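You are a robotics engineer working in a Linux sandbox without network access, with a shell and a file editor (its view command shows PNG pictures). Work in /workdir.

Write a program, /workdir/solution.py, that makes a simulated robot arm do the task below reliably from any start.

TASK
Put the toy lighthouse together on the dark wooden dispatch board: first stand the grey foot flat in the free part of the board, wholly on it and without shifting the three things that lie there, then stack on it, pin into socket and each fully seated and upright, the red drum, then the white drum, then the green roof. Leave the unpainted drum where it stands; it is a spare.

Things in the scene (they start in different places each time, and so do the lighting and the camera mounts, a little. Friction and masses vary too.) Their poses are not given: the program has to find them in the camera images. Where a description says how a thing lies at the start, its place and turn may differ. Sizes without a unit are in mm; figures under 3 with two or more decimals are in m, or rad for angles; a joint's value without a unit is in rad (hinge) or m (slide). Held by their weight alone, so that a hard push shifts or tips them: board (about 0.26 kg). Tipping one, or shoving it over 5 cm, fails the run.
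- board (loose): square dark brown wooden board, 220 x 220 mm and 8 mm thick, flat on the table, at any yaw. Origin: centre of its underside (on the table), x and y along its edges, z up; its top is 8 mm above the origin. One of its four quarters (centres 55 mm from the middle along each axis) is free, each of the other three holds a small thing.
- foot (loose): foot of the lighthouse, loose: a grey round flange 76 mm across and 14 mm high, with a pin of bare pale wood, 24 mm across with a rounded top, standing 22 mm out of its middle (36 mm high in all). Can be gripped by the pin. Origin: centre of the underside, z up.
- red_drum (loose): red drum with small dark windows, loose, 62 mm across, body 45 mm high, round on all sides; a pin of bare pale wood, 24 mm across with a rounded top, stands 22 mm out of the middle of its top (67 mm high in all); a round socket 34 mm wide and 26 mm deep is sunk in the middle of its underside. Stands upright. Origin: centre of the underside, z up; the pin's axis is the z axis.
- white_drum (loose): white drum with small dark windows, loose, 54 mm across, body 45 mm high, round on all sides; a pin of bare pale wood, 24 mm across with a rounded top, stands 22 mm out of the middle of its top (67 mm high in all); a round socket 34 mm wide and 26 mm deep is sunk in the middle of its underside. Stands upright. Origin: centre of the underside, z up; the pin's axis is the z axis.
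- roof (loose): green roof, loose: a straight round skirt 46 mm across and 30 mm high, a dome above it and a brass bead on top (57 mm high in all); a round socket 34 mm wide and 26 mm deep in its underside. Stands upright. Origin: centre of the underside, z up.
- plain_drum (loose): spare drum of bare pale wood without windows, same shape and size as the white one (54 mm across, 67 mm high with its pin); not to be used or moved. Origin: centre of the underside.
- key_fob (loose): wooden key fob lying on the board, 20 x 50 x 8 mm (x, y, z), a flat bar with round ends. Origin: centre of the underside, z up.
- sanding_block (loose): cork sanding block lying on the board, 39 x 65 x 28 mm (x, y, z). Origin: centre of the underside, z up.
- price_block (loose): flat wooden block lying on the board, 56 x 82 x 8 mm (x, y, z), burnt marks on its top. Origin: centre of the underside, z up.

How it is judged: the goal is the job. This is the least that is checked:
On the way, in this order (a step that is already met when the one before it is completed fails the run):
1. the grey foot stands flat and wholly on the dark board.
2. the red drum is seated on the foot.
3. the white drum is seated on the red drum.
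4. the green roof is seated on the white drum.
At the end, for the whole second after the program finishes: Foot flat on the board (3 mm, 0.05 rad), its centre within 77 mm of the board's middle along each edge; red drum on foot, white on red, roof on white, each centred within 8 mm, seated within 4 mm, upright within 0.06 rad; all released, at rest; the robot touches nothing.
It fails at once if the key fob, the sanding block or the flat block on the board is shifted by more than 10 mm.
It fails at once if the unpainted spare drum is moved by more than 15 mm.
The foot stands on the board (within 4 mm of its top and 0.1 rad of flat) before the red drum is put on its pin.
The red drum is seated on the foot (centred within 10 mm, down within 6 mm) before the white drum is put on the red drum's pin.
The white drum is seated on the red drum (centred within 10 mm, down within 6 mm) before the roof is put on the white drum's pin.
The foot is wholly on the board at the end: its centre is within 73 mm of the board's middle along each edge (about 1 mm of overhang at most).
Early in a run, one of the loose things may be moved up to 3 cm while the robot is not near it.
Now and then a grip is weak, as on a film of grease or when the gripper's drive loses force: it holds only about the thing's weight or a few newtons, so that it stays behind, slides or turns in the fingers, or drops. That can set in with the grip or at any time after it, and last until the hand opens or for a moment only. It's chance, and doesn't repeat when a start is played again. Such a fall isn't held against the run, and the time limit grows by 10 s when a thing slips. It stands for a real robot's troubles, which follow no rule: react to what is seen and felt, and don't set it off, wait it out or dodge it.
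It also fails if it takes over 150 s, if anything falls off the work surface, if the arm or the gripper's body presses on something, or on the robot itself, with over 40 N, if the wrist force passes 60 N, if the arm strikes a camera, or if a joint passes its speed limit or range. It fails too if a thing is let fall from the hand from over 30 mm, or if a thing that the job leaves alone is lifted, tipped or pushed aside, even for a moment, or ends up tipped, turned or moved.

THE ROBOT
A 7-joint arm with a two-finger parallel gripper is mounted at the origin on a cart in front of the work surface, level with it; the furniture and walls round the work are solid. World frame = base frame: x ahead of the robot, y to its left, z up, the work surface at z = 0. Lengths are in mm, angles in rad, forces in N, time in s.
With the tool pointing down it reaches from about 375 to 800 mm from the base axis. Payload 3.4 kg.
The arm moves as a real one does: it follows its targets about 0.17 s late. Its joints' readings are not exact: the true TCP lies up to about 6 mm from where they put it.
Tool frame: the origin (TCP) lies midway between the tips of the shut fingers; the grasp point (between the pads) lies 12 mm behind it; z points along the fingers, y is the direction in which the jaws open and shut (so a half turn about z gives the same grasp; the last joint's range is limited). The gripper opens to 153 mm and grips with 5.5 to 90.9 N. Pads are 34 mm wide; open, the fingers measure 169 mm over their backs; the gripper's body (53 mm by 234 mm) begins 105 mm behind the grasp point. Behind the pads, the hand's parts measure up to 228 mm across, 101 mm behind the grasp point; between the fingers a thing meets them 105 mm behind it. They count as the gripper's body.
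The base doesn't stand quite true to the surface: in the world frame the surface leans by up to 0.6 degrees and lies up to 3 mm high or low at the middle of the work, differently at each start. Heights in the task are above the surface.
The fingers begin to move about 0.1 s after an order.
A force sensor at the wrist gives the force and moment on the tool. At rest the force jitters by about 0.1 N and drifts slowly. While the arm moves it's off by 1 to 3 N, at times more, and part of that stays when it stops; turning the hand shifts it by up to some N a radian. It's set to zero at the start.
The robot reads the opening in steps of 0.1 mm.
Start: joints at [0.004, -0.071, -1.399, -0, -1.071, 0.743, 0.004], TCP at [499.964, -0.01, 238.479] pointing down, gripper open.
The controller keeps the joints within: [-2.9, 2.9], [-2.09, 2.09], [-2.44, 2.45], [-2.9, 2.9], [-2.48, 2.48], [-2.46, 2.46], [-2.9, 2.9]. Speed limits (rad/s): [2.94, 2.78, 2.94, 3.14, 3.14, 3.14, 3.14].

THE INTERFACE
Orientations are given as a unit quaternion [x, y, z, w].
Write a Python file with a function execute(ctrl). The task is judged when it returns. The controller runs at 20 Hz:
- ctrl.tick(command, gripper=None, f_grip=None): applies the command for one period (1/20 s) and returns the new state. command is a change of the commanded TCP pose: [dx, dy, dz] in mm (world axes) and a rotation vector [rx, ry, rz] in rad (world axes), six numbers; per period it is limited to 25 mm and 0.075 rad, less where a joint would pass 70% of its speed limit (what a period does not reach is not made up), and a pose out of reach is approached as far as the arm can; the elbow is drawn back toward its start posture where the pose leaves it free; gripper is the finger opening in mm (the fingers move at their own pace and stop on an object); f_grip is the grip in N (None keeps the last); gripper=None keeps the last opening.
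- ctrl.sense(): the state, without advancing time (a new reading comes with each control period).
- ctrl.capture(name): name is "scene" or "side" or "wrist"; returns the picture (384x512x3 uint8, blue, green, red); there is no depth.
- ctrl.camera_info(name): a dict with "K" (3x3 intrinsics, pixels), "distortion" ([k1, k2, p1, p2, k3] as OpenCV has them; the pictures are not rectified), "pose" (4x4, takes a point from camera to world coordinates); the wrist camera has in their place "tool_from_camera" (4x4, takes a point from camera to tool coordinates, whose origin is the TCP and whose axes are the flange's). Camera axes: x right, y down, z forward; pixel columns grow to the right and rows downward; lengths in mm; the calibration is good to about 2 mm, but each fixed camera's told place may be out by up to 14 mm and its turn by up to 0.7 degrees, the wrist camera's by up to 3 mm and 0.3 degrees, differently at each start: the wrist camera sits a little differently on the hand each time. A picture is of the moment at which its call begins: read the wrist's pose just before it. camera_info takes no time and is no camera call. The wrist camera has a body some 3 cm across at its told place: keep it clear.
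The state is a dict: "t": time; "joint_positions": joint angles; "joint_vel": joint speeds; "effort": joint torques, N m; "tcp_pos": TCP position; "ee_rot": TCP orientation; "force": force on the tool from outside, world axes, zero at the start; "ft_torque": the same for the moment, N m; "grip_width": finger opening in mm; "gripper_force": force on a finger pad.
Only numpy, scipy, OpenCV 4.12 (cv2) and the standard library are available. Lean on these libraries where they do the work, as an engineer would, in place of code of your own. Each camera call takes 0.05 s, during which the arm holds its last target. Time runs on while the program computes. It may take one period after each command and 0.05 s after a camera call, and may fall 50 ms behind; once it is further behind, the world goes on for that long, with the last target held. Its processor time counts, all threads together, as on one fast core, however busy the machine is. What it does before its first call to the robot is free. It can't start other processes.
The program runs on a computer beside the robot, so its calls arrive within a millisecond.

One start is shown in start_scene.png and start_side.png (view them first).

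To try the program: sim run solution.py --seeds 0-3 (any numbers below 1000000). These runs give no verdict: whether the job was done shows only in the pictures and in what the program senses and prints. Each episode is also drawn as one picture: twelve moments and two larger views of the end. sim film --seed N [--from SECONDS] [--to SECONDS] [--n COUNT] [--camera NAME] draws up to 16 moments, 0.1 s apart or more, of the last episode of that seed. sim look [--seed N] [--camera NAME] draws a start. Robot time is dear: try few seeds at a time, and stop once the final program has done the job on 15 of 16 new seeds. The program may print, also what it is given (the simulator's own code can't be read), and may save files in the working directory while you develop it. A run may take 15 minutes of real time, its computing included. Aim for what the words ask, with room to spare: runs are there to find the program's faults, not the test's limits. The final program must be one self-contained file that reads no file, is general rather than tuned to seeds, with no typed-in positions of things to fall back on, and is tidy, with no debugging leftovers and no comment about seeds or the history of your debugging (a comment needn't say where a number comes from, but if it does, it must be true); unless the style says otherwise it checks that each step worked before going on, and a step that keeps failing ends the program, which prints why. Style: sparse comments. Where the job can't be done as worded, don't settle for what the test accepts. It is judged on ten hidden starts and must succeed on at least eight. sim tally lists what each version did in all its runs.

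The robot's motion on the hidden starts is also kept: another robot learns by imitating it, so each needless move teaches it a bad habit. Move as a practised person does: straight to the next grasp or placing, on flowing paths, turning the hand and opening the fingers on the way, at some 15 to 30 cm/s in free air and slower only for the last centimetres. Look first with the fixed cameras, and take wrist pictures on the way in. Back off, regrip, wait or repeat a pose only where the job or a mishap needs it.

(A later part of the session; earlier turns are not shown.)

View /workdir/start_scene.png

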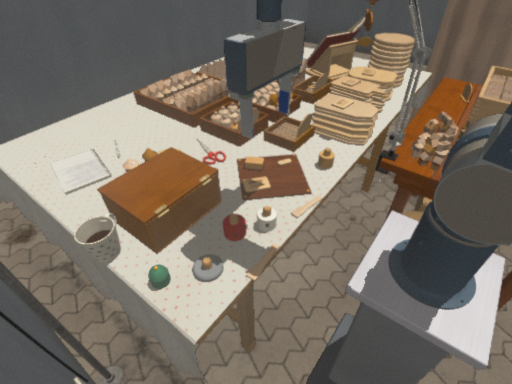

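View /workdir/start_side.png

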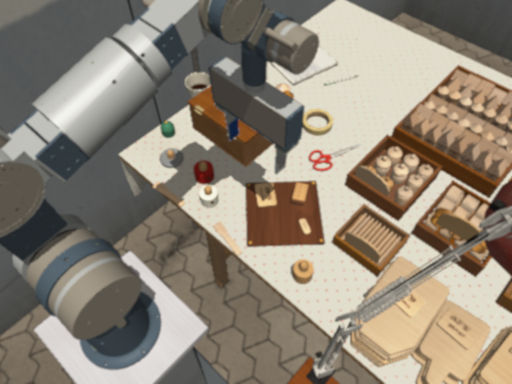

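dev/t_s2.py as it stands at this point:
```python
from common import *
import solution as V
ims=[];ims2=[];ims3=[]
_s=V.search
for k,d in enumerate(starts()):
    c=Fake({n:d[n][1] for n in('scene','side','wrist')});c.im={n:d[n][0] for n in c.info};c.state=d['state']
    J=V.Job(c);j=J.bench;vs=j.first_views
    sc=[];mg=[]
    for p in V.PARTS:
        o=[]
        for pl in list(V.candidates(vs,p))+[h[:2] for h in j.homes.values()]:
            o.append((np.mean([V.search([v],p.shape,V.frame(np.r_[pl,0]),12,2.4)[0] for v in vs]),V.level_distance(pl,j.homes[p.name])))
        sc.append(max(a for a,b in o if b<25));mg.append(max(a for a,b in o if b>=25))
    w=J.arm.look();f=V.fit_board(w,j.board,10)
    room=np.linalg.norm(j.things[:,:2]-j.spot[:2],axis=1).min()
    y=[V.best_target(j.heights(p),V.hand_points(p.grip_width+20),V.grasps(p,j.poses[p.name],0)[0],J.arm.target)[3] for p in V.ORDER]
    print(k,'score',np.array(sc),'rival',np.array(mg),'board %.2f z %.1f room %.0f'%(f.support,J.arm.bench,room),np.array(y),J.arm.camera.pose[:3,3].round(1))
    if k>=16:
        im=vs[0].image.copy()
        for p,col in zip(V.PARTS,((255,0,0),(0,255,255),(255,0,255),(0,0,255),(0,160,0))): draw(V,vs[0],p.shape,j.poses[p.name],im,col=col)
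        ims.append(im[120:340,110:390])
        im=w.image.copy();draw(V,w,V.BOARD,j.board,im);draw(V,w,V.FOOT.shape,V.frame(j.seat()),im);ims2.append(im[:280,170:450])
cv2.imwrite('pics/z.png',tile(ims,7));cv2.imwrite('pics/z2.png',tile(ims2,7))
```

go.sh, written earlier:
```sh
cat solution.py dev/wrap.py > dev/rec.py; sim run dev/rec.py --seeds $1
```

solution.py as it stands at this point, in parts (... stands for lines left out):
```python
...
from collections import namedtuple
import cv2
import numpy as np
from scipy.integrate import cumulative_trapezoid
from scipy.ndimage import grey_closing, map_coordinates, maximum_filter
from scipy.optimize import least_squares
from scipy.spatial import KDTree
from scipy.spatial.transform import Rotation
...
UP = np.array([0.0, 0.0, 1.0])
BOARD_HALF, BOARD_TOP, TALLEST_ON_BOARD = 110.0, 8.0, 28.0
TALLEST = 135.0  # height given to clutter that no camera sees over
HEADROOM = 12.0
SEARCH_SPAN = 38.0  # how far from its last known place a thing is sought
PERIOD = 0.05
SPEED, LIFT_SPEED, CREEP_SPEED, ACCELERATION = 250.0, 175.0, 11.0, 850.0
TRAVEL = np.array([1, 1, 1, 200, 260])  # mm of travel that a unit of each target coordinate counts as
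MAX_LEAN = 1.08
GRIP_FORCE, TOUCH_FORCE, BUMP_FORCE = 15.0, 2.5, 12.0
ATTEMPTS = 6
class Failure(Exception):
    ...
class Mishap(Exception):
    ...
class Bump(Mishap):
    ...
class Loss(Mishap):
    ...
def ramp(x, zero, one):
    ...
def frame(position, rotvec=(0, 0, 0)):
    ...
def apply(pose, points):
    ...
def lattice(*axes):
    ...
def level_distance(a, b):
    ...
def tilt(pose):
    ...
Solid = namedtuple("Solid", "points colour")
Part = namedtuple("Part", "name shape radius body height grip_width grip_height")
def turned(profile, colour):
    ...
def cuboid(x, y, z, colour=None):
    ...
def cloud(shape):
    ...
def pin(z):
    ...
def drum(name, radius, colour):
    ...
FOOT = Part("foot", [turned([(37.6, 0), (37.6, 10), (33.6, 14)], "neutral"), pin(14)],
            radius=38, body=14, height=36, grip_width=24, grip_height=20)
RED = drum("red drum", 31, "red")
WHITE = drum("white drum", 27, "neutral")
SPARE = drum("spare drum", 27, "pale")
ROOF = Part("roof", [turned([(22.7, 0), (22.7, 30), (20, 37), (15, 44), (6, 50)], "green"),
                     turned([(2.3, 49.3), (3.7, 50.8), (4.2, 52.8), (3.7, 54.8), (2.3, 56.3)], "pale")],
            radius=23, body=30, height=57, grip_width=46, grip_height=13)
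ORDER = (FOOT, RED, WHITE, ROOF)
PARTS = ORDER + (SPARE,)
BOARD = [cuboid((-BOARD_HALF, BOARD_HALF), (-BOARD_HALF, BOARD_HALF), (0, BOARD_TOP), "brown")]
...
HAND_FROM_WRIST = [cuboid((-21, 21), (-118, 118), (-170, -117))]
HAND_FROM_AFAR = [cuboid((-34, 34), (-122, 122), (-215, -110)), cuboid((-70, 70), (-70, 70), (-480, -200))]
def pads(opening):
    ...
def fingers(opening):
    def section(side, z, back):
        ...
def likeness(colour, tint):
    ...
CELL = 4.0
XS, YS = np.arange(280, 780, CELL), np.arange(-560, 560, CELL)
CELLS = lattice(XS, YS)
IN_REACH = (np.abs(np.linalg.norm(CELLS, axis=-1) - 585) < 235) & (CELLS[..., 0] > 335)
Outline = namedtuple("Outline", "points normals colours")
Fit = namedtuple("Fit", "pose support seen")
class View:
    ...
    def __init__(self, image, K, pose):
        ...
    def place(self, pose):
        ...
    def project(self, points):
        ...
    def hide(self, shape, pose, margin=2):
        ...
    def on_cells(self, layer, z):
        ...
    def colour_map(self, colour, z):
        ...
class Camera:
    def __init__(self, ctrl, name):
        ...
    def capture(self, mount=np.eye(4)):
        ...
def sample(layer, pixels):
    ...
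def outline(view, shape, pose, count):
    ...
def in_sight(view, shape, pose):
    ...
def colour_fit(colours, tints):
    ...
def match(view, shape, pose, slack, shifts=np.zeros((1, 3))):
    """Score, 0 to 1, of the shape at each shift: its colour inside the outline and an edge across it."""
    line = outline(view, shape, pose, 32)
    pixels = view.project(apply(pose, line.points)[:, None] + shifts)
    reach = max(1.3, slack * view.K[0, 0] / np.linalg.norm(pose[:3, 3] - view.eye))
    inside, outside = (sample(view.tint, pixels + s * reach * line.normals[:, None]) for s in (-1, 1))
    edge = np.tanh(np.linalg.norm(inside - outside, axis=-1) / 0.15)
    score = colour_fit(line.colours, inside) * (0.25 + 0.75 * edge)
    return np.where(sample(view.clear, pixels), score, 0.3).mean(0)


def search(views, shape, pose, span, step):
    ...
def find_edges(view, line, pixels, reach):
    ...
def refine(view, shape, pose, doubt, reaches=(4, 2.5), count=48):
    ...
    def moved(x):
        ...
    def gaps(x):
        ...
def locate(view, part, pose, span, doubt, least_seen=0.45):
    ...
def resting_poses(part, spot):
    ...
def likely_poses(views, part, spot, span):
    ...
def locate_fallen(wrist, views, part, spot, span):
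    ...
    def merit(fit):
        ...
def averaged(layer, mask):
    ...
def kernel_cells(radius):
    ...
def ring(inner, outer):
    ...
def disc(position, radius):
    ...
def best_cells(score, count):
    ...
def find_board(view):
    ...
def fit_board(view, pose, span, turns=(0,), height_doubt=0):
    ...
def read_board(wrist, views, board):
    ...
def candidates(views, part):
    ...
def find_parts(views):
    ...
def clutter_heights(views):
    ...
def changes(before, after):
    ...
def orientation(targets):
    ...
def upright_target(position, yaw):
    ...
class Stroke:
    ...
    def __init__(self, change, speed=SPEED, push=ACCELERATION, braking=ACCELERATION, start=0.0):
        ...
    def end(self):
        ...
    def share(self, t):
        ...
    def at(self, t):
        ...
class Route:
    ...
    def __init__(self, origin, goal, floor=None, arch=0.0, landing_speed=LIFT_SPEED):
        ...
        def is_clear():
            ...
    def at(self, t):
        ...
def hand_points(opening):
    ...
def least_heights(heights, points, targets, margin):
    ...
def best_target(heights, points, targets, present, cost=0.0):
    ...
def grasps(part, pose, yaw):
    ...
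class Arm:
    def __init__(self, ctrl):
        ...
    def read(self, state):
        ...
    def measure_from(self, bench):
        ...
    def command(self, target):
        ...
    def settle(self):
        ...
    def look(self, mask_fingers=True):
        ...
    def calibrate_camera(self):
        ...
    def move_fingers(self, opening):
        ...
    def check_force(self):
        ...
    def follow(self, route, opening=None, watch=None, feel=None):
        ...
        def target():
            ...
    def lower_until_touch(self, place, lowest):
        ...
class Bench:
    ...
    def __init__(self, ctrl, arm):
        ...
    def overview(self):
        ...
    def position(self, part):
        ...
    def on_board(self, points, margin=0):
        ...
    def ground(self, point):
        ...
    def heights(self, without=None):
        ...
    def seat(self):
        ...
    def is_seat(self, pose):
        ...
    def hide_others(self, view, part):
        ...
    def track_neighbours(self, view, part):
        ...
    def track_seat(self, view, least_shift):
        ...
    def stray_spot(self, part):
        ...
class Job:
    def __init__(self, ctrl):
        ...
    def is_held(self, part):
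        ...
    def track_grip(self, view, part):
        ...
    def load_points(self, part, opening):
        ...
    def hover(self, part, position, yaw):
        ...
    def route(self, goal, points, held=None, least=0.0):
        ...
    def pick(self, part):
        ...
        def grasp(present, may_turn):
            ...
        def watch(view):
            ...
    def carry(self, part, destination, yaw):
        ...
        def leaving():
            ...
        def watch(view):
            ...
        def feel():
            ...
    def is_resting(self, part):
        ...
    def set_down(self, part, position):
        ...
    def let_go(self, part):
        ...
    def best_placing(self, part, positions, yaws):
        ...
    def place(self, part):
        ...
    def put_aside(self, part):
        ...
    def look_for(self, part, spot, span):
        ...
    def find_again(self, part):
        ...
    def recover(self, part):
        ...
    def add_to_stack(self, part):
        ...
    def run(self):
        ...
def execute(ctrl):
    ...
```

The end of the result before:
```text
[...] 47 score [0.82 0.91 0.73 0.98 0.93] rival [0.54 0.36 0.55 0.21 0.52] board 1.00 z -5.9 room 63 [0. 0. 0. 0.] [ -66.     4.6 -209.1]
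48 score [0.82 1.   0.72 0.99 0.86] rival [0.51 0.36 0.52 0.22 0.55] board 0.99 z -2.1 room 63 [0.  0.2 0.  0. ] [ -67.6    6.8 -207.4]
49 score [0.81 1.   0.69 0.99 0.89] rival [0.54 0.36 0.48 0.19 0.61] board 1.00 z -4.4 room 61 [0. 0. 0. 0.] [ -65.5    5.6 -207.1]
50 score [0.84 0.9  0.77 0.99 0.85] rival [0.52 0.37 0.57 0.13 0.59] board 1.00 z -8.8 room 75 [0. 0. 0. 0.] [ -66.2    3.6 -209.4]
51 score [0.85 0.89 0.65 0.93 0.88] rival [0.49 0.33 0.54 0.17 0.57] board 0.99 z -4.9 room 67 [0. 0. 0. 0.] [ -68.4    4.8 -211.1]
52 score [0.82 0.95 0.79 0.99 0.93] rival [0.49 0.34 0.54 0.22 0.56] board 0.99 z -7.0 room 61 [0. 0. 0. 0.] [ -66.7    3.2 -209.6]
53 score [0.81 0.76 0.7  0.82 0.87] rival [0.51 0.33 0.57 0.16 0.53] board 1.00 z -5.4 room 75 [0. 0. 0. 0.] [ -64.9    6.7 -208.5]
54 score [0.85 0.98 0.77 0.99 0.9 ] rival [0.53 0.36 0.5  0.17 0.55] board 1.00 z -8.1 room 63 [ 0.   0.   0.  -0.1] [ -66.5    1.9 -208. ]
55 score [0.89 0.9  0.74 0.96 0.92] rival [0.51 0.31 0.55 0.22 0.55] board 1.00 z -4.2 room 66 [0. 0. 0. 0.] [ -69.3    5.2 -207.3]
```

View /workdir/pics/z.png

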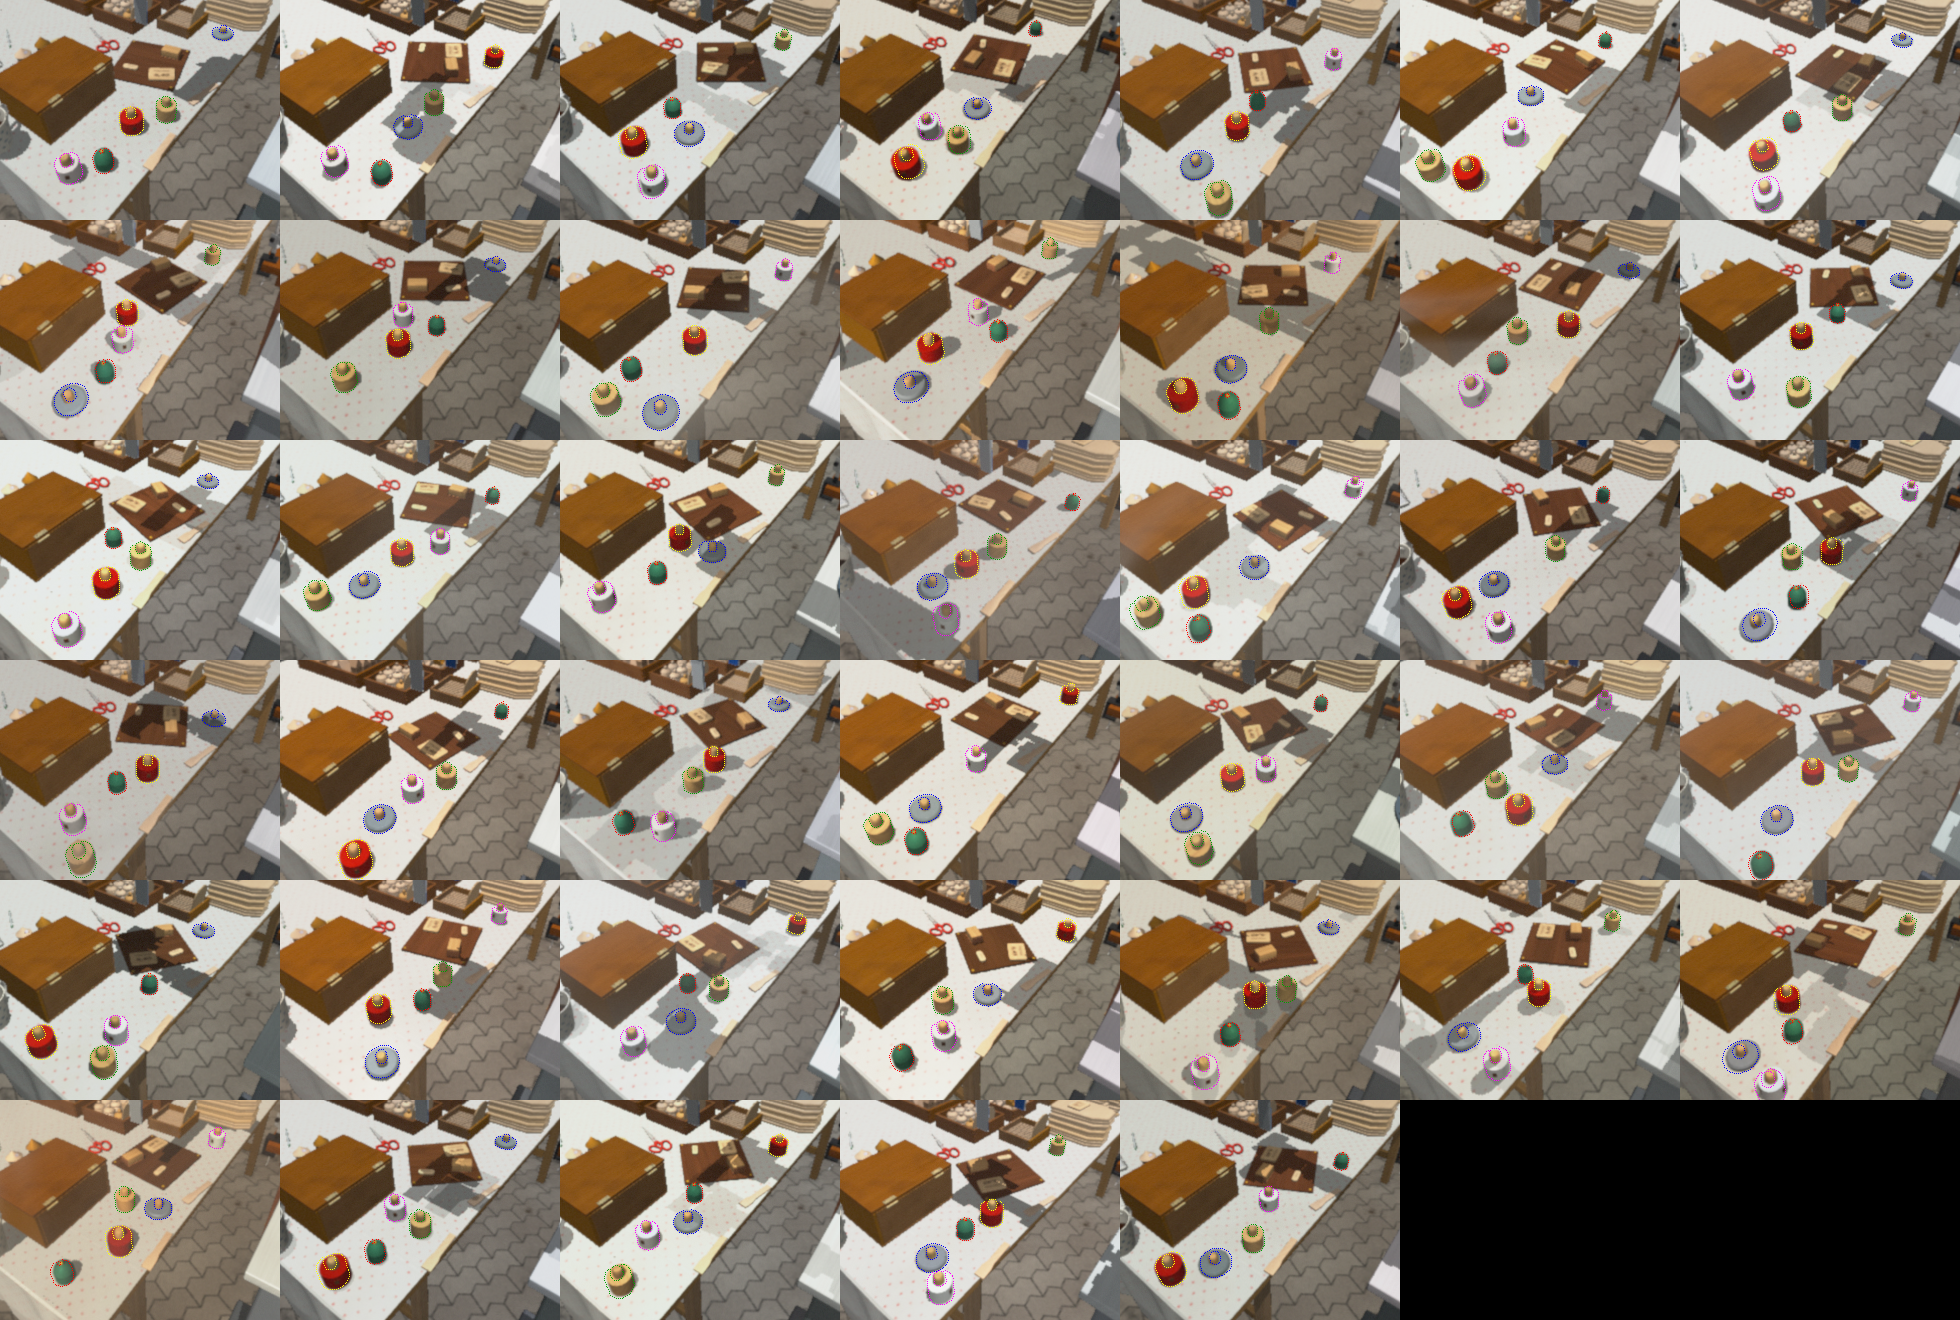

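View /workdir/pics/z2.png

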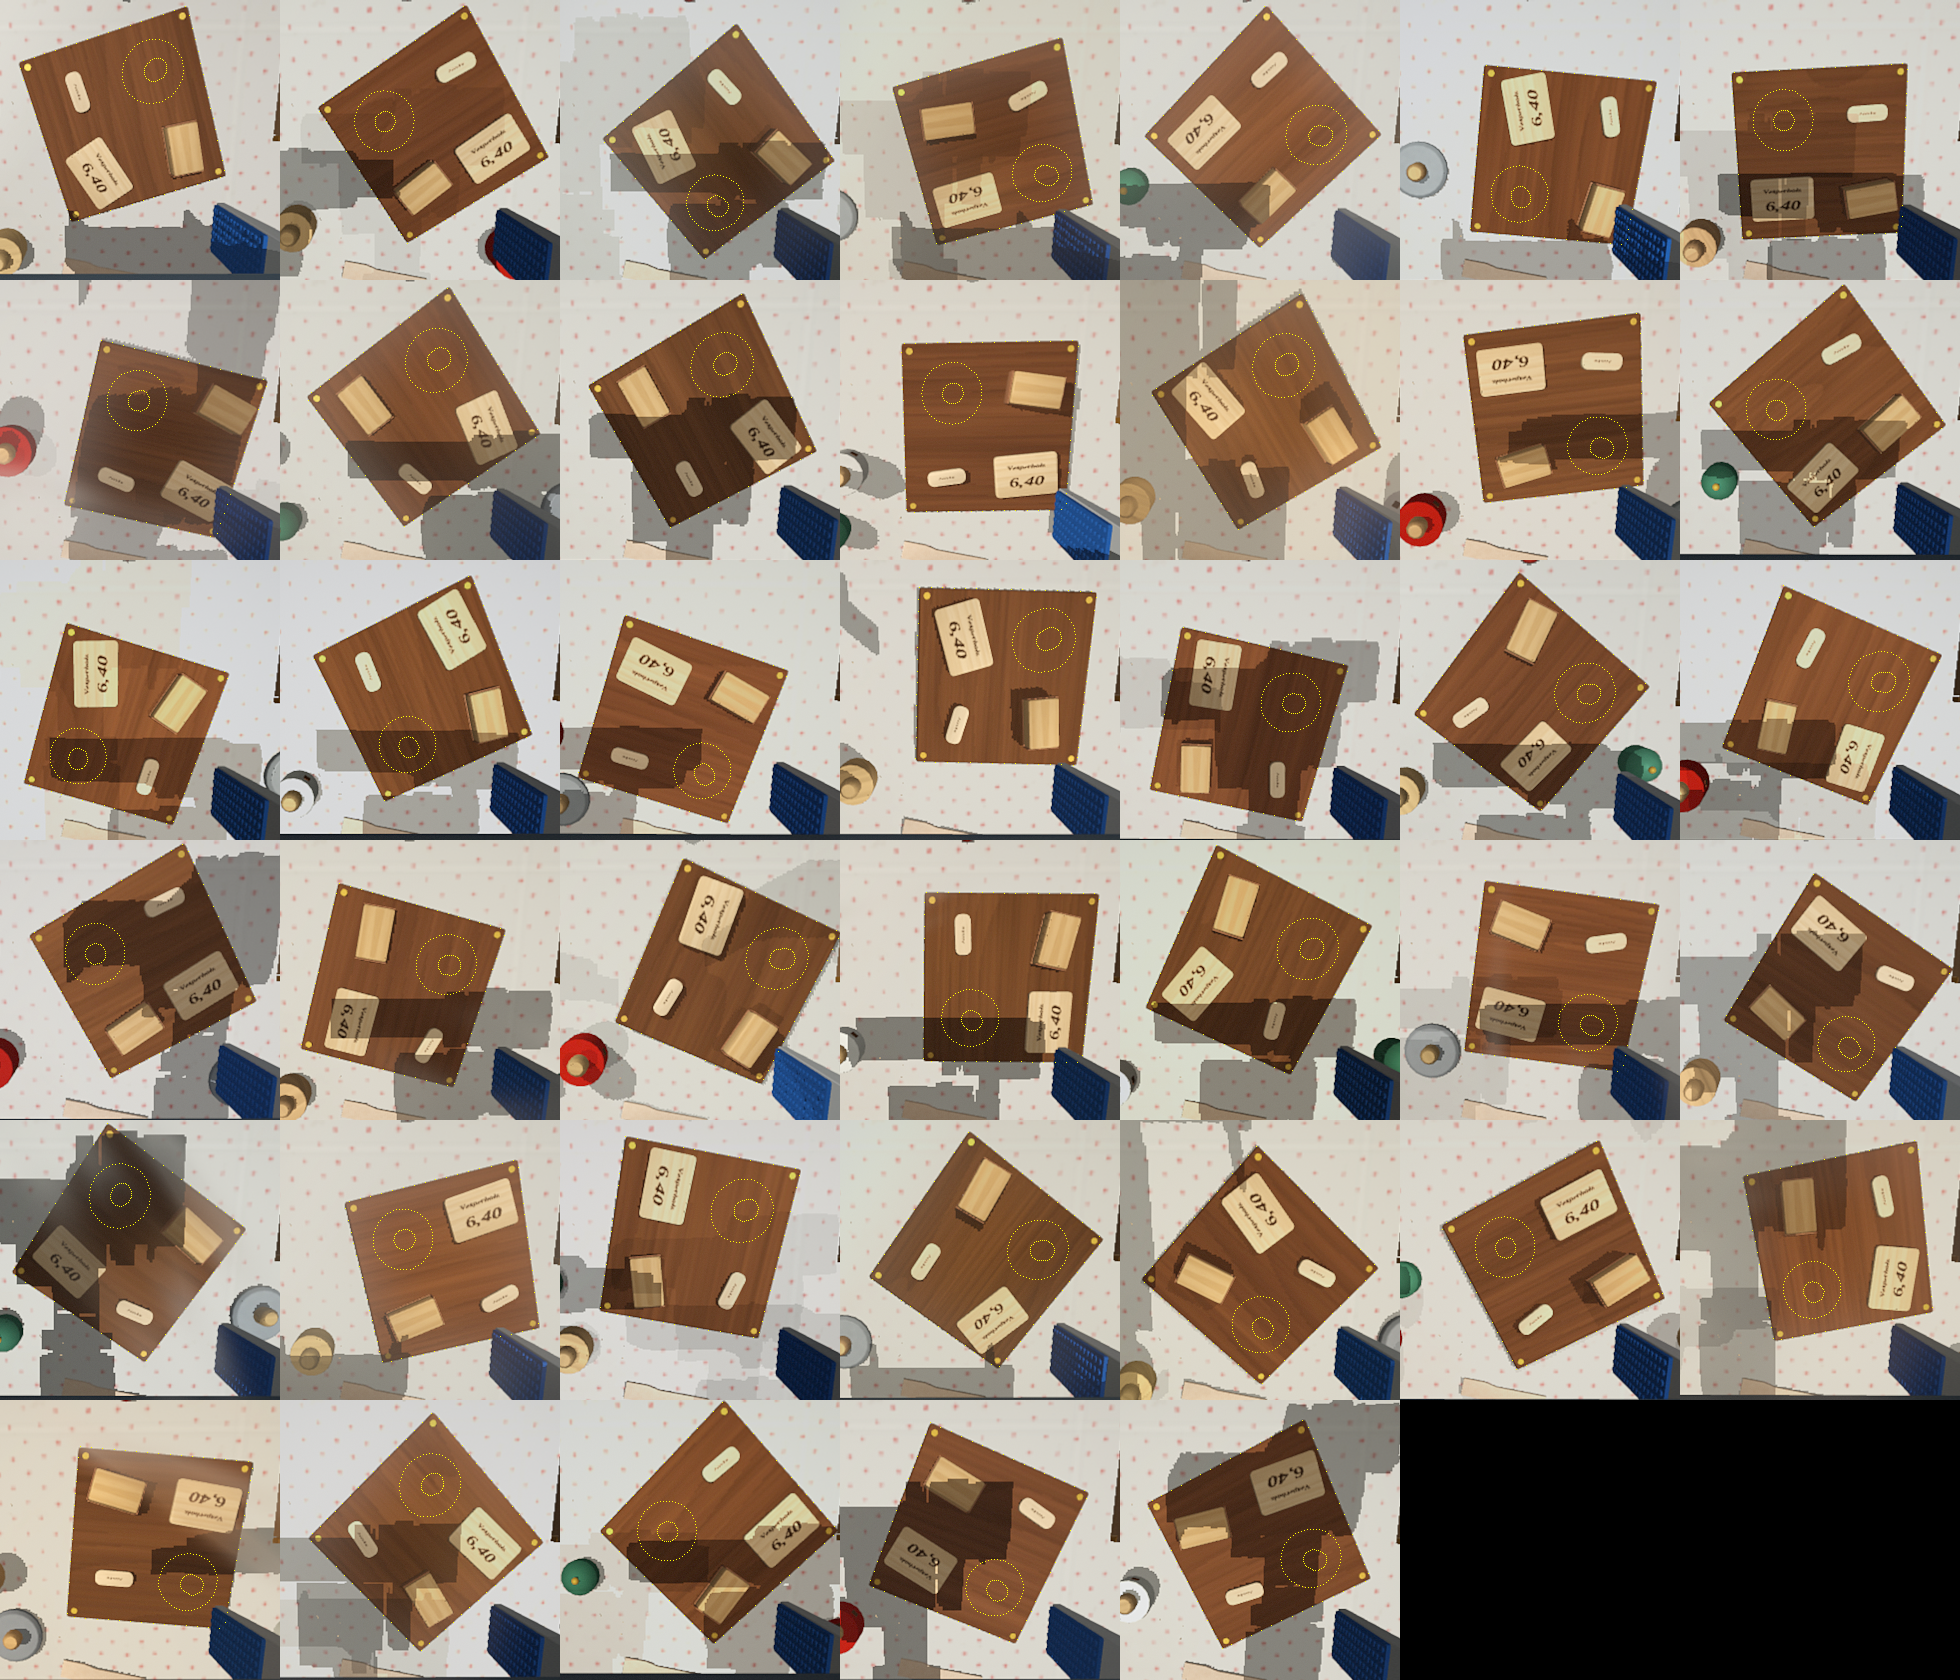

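```bash
cd /workdir; python3 - <<'E'
s=open('solution.py').read()
def rep(a,b):
    global s
    assert s.count(a)==1,a
    s=s.replace(a,b)
rep('''    score = colour_fit(line.colours, inside) * (0.25 + 0.75 * edge)
''','''    if shape is BOARD:
        edge *= 1 - likeness("brown", outside)  # shadows draw edges across it
    score = colour_fit(line.colours, inside) * (0.25 + 0.75 * edge)
''')
open('solution.py','w').write(s)
E
python3 dev/t_s2.py > /tmp/o.txt; head -3 /tmp/o.txt; python3 - <<'E'
import re,numpy as np
A=np.array([[float(x) for x in re.findall(r'-?\d+\.\d*',l)[:12]] for l in open('/tmp/o.txt')]);print(len(A),A.min(0),A.max(0))
E
sh dev/go.sh 14-21
```

```text
0 score [0.89 0.99 0.71 0.99 0.9 ] rival [0.55 0.34 0.58 0.22 0.54] board 1.00 z -5.3 room 65 [ 0.   0.   0.  -0.1] [ -69.     3.8 -207.9]
1 score [0.77 0.82 0.69 0.98 0.84] rival [0.56 0.32 0.49 0.18 0.54] board 0.99 z -3.3 room 67 [0. 0. 0. 0.] [ -69.5    6.5 -207.6]
2 score [0.82 0.9  0.7  0.99 0.89] rival [0.49 0.34 0.54 0.16 0.47] board 1.00 z -6.7 room 66 [ 0.   0.   0.  -0.1] [ -69.9    6.2 -208.7]
56 [ 0.71  0.71  0.61  0.71  0.73  0.43  0.27  0.44  0.12  0.44  0.9  -9.2 ] [ 0.9   1.    0.83  1.    0.96  0.59  0.38  0.61  0.23  0.64  1.   -1.2 ]
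seed 14: ran (25.33 s, 0.23 s of it while the program computed)
  peaks (forces smoothed over 0.04 s; joint_speed as a share of its limit): {'wrist_N': 18.63, 'joint_speed': 0.21}
  printed:
    /workdir/data/r227503_2727.pkl
    2.78   picked foot: from home [5.4 2.  1.1] yaw/lean [0. 0.] grip [ 0.6 -0.  20.9] 0.00
    5.68   placed foot err [1.  0.5 1.5]
    7.98   picked red drum: from home [0.8 2.7 1.2] yaw/lean [0. 0.] grip [ 0.5 -0.  19. ] 0.00
    10.53   placed red drum err [ 0.9  0.5 -0.5]
    14.08   picked white drum: from home [ 4.8  1.9 -2.1] yaw/lean [0. 0.] grip [ 0.5  0.3 18.1] 0.00
    17.88   placed white drum err [ 0.6 -1.1 -0.4]
    20.58   picked roof: from home [-12.1   7.6   1.5] yaw/lean [0. 0.] grip [ 0.6  0.2 15. ] 0.00
    23.23   placed roof err [ 1.6 -0.4  1.9]
    23.98 The lighthouse stands.
seed 15: ran (28.23 s, 0.23 s of it while the program computed)
  peaks (forces smoothed over 0.04 s; joint_speed as a share of its limit): {'wrist_N': 20.34, 'joint_speed': 0.2}
  printed:
    /workdir/data/r227503_2726.pkl
    3.23   picked foot: from home [ 7.9 -5.4  1.8] yaw/lean [-0.2  0. ] grip [-0.3  0.5 18.9] 0.00
    5.58   placed foot err [1.1 0.  0.1]
    8.43   picked red drum: from home [-10.6 -19.3   2.6] yaw/lean [-0.2  0. ] grip [-1.  -0.1 13.4] 0.00
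    11.38   placed red drum err [ 1.4 -1.1  0.3]
    15.03   picked white drum: from home [-0.2  2.6  3.1] yaw/lean [-0.5  0. ] grip [-0.  -0.  16.3] 0.00
    18.43   placed white drum err [ 1.1 -1.1 -0.3]
    22.48   picked roof: from home [-0.7  4.1  5.8] yaw/lean [-0.5  0. ] grip [-0.3  0.  13.5] 0.00
    26.13   placed roof err [ 1.5 -0.7  2.1]
    26.88 The lighthouse stands.
seed 16: ran (26.97 s, 0.23 s of it while the program computed)
  peaks (forces smoothed over 0.04 s; joint_speed as a share of its limit): {'wrist_N': 15.95, 'joint_speed': 0.22}
  printed:
    /workdir/data/r227503_2731.pkl
    2.48   picked foot: from home [2.2 1.1 1.8] yaw/lean [0. 0.] grip [ 0.2 -0.2 21.6] 0.00
    5.08   placed foot err [ 0.8  0.2 -1.1]
    8.32   picked red drum: from home [ 1.9  0.5 -1.7] yaw/lean [0. 0.] grip [ 0.6  0.2 19.4] 0.00
    11.72   placed red drum err [ 0.9 -0.6  1. ]
    14.78   picked white drum: from home [ 1.8 -1.1 -1.3] yaw/lean [0. 0.] grip [ 0.1  0.3 17.8] 0.00
    15.07 white drum: the grip is weak
    15.62   found [421.8 213.2  -1.1] axis [ 0.  0. 10.]
    16.23   picked white drum: from home [ 0.6 -1.6 -1.3] yaw/lean [0. 0.] grip [-0.1  0.2 18.6] 0.00
    19.48   placed white drum err [ 1.7 -1.  -0.2]
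    22.18   picked roof: from home [ 2.4 -1.   2.5] yaw/lean [0. 0.] grip [ 0.5 -0.  15.3] 0.00
    24.88   placed roof err [ 1.6 -0.3  2.1]
    25.62 The lighthouse stands.
seed 17: ran (27.47 s, 0.23 s of it while the program computed)
  peaks (forces smoothed over 0.04 s; joint_speed as a share of its limit): {'wrist_N': 19.65, 'joint_speed': 0.23}
  printed:
    /workdir/data/r227503_2734.pkl
    2.83   picked foot: from home [3.1 2.9 1.1] yaw/lean [0. 0.] grip [ 0.4  0.3 21.2] 0.00
    4.42   seat moved [1.3 3.  0. ]
    5.58   placed foot err [ 0.3 -0.7  1. ]
    9.62   picked red drum: from home [ 4.6 -2.7  4.3] yaw/lean [0. 0.] grip [ 0.5 -0.  19. ] 0.00
    13.28   placed red drum err [ 1.3 -0.5  0.1]
    16.38   picked white drum: from home [18.5 14.3  2.7] yaw/lean [-0.1  0. ] grip [ 0.3 -0.1 18. ] 0.00
    19.73   placed white drum err [ 1.2 -1.1 -0.4]
    22.52   picked roof: from home [ 3.2 -0.9  3.6] yaw/lean [-0.1  0. ] grip [ 0.3 -0.1 14.4] 0.00
    25.38   placed roof err [ 2.  -0.9  1.5]
    26.12 The lighthouse stands.
seed 18: ran (27.72 s, 0.23 s of it while the program computed)
  peaks (forces smoothed over 0.04 s; joint_speed as a share of its limit): {'wrist_N': 17.8, 'joint_speed': 0.2}
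  printed:
    /workdir/data/r227559_2771.pkl
    2.58   picked foot: from home [ 0.8 -1.7  3.2] yaw/lean [0. 0.] grip [ 0.3 -0.  19.5] 0.00
    5.42   placed foot err [1.2 0.4 2.3]
    8.12   picked red drum: from home [-0.4  1.3  1.5] yaw/lean [0. 0.] grip [ 0.4  0.  18.2] 0.00
    10.88   placed red drum err [ 1.1 -1.  -0.3]
    14.47   picked white drum: from home [-0.6 -2.7 -0. ] yaw/lean [0. 0.] grip [ 0.4  0.2 15.8] 0.00
    18.38   placed white drum err [ 1.1 -1.3 -0.4]
    21.98   picked roof: from home [13.5 -3.6  3.7] yaw/lean [0. 0.] grip [ 0.5 -0.  12.8] 0.00
    25.62   placed roof err [ 1.4 -1.1  1.5]
    26.38 The lighthouse stands.
seed 19: ran (26.92 s, 0.23 s of it while the program computed)
  peaks (forces smoothed over 0.04 s; joint_speed as a share of its limit): {'wrist_N': 17.78, 'joint_speed': 0.23}
  printed:
    /workdir/data/r227562_2779.pkl
    2.73   picked foot: from home [ 3.  -0.1  3.5] yaw/lean [0. 0.] grip [ 1.  -0.1 19.4] 0.00
    5.22   placed foot err [1.  0.1 1.5]
    8.03   picked red drum: from home [-0.8  3.1  0.7] yaw/lean [0. 0.] grip [ 0.4 -0.3 18.5] 0.00
    10.57   placed red drum err [1.7 0.3 0.3]
    14.97   picked white drum: from home [-26.4  -2.6   2.5] yaw/lean [0. 0.] grip [ 0.6 -0.1 17.8] 0.00
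    18.98   placed white drum err [ 1.3 -1.2 -0. ]
    21.82   picked roof: from home [ 1.3 -0.5  4.3] yaw/lean [0. 0.] grip [ 0.4 -0.  10.6] 0.00
    24.77   placed roof err [ 1.4 -1.   1.2]
    25.57 The lighthouse stands.
seed 20: ran (28.83 s, 0.23 s of it while the program computed)
  peaks (forces smoothed over 0.04 s; joint_speed as a share of its limit): {'wrist_N': 16.75, 'joint_speed': 0.19}
  printed:
    /workdir/data/r227576_2787.pkl
    2.48   picked foot: from home [ 6.  -1.6  0.4] yaw/lean [0. 0.] grip [ 0.3 -0.1 22.1] 0.00
    4.93   placed foot err [1.7 0.5 1.1]
    8.78   picked red drum: from home [-16.    0.7   1.6] yaw/lean [0. 0.] grip [ 0.3  0.1 19.1] 0.00
    9.13 red drum: the grip is weak
    9.68   found [ 405.1 -317.1    1.5] axis [ 0.  0. 10.]
    10.43   picked red drum: from home [-16.2   1.6   1.9] yaw/lean [0. 0.] grip [-0.1  0.2 17.7] 0.00
    13.78   placed red drum err [ 1.6  1.1 -0.2]
    16.58   picked white drum: from home [ 3.6 -2.2 -2.9] yaw/lean [0. 0.] grip [ 0.7  0.2 19.2] 0.00
    19.83   placed white drum err [ 0.3 -0.7 -0.6]
    22.98   picked roof: from home [ 5.3 -1.3 -0.5] yaw/lean [-0.2  0. ] grip [ 0.5  0.3 14.7] 0.00
    26.73   placed roof err [ 1.7 -0.4  2.2]
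    27.48 The lighthouse stands.
seed 21: ran (30.07 s, 0.28 s of it while the program computed)
  peaks (forces smoothed over 0.04 s; joint_speed as a share of its limit): {'wrist_N': 20.64, 'joint_speed': 0.22}
  printed:
    /workdir/data/r227598_2798.pkl
    3.02   picked foot: from home [3.7 6.5 4.5] yaw/lean [0. 0.] grip [ 0.5  0.3 20.8] 0.00
    5.42   placed foot err [ 0.2 -0.8  0.5]
    8.93   picked red drum: from home [ 1.9 -0.6 -1.1] yaw/lean [0. 0.] grip [ 0.7  0.5 19.7] 0.00
    12.43   placed red drum err [ 0.5 -1.3 -0. ]
    16.02   picked white drum: from home [ 2.  -2.3 -1.2] yaw/lean [0. 0.] grip [ 0.9  0.6 18.3] 0.00
    19.98   placed white drum err [ 1.  -1.2 -0.4]
    23.82   picked roof: from home [23.7 -3.6 -0.7] yaw/lean [0. 0.] grip [ 1.   0.4 15.4] 0.00
    27.93   placed roof err [ 1.4 -0.9  1.8]
    28.68 The lighthouse stands.
seed 14 drawn, picture: /workdir/pics/film_87_14.png
seed 15 drawn, picture: /workdir/pics/film_87_15.png
seed 16 drawn, picture: /workdir/pics/film_87_16.png
seed 17 drawn, picture: /workdir/pics/film_87_17.png
seed 18 drawn, picture: /workdir/pics/film_87_18.png
seed 19 drawn, picture: /workdir/pics/film_87_19.png
seed 20 drawn, picture: /workdir/pics/film_87_20.png
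seed 21 drawn, picture: /workdir/pics/film_87_21.png
8 run
```

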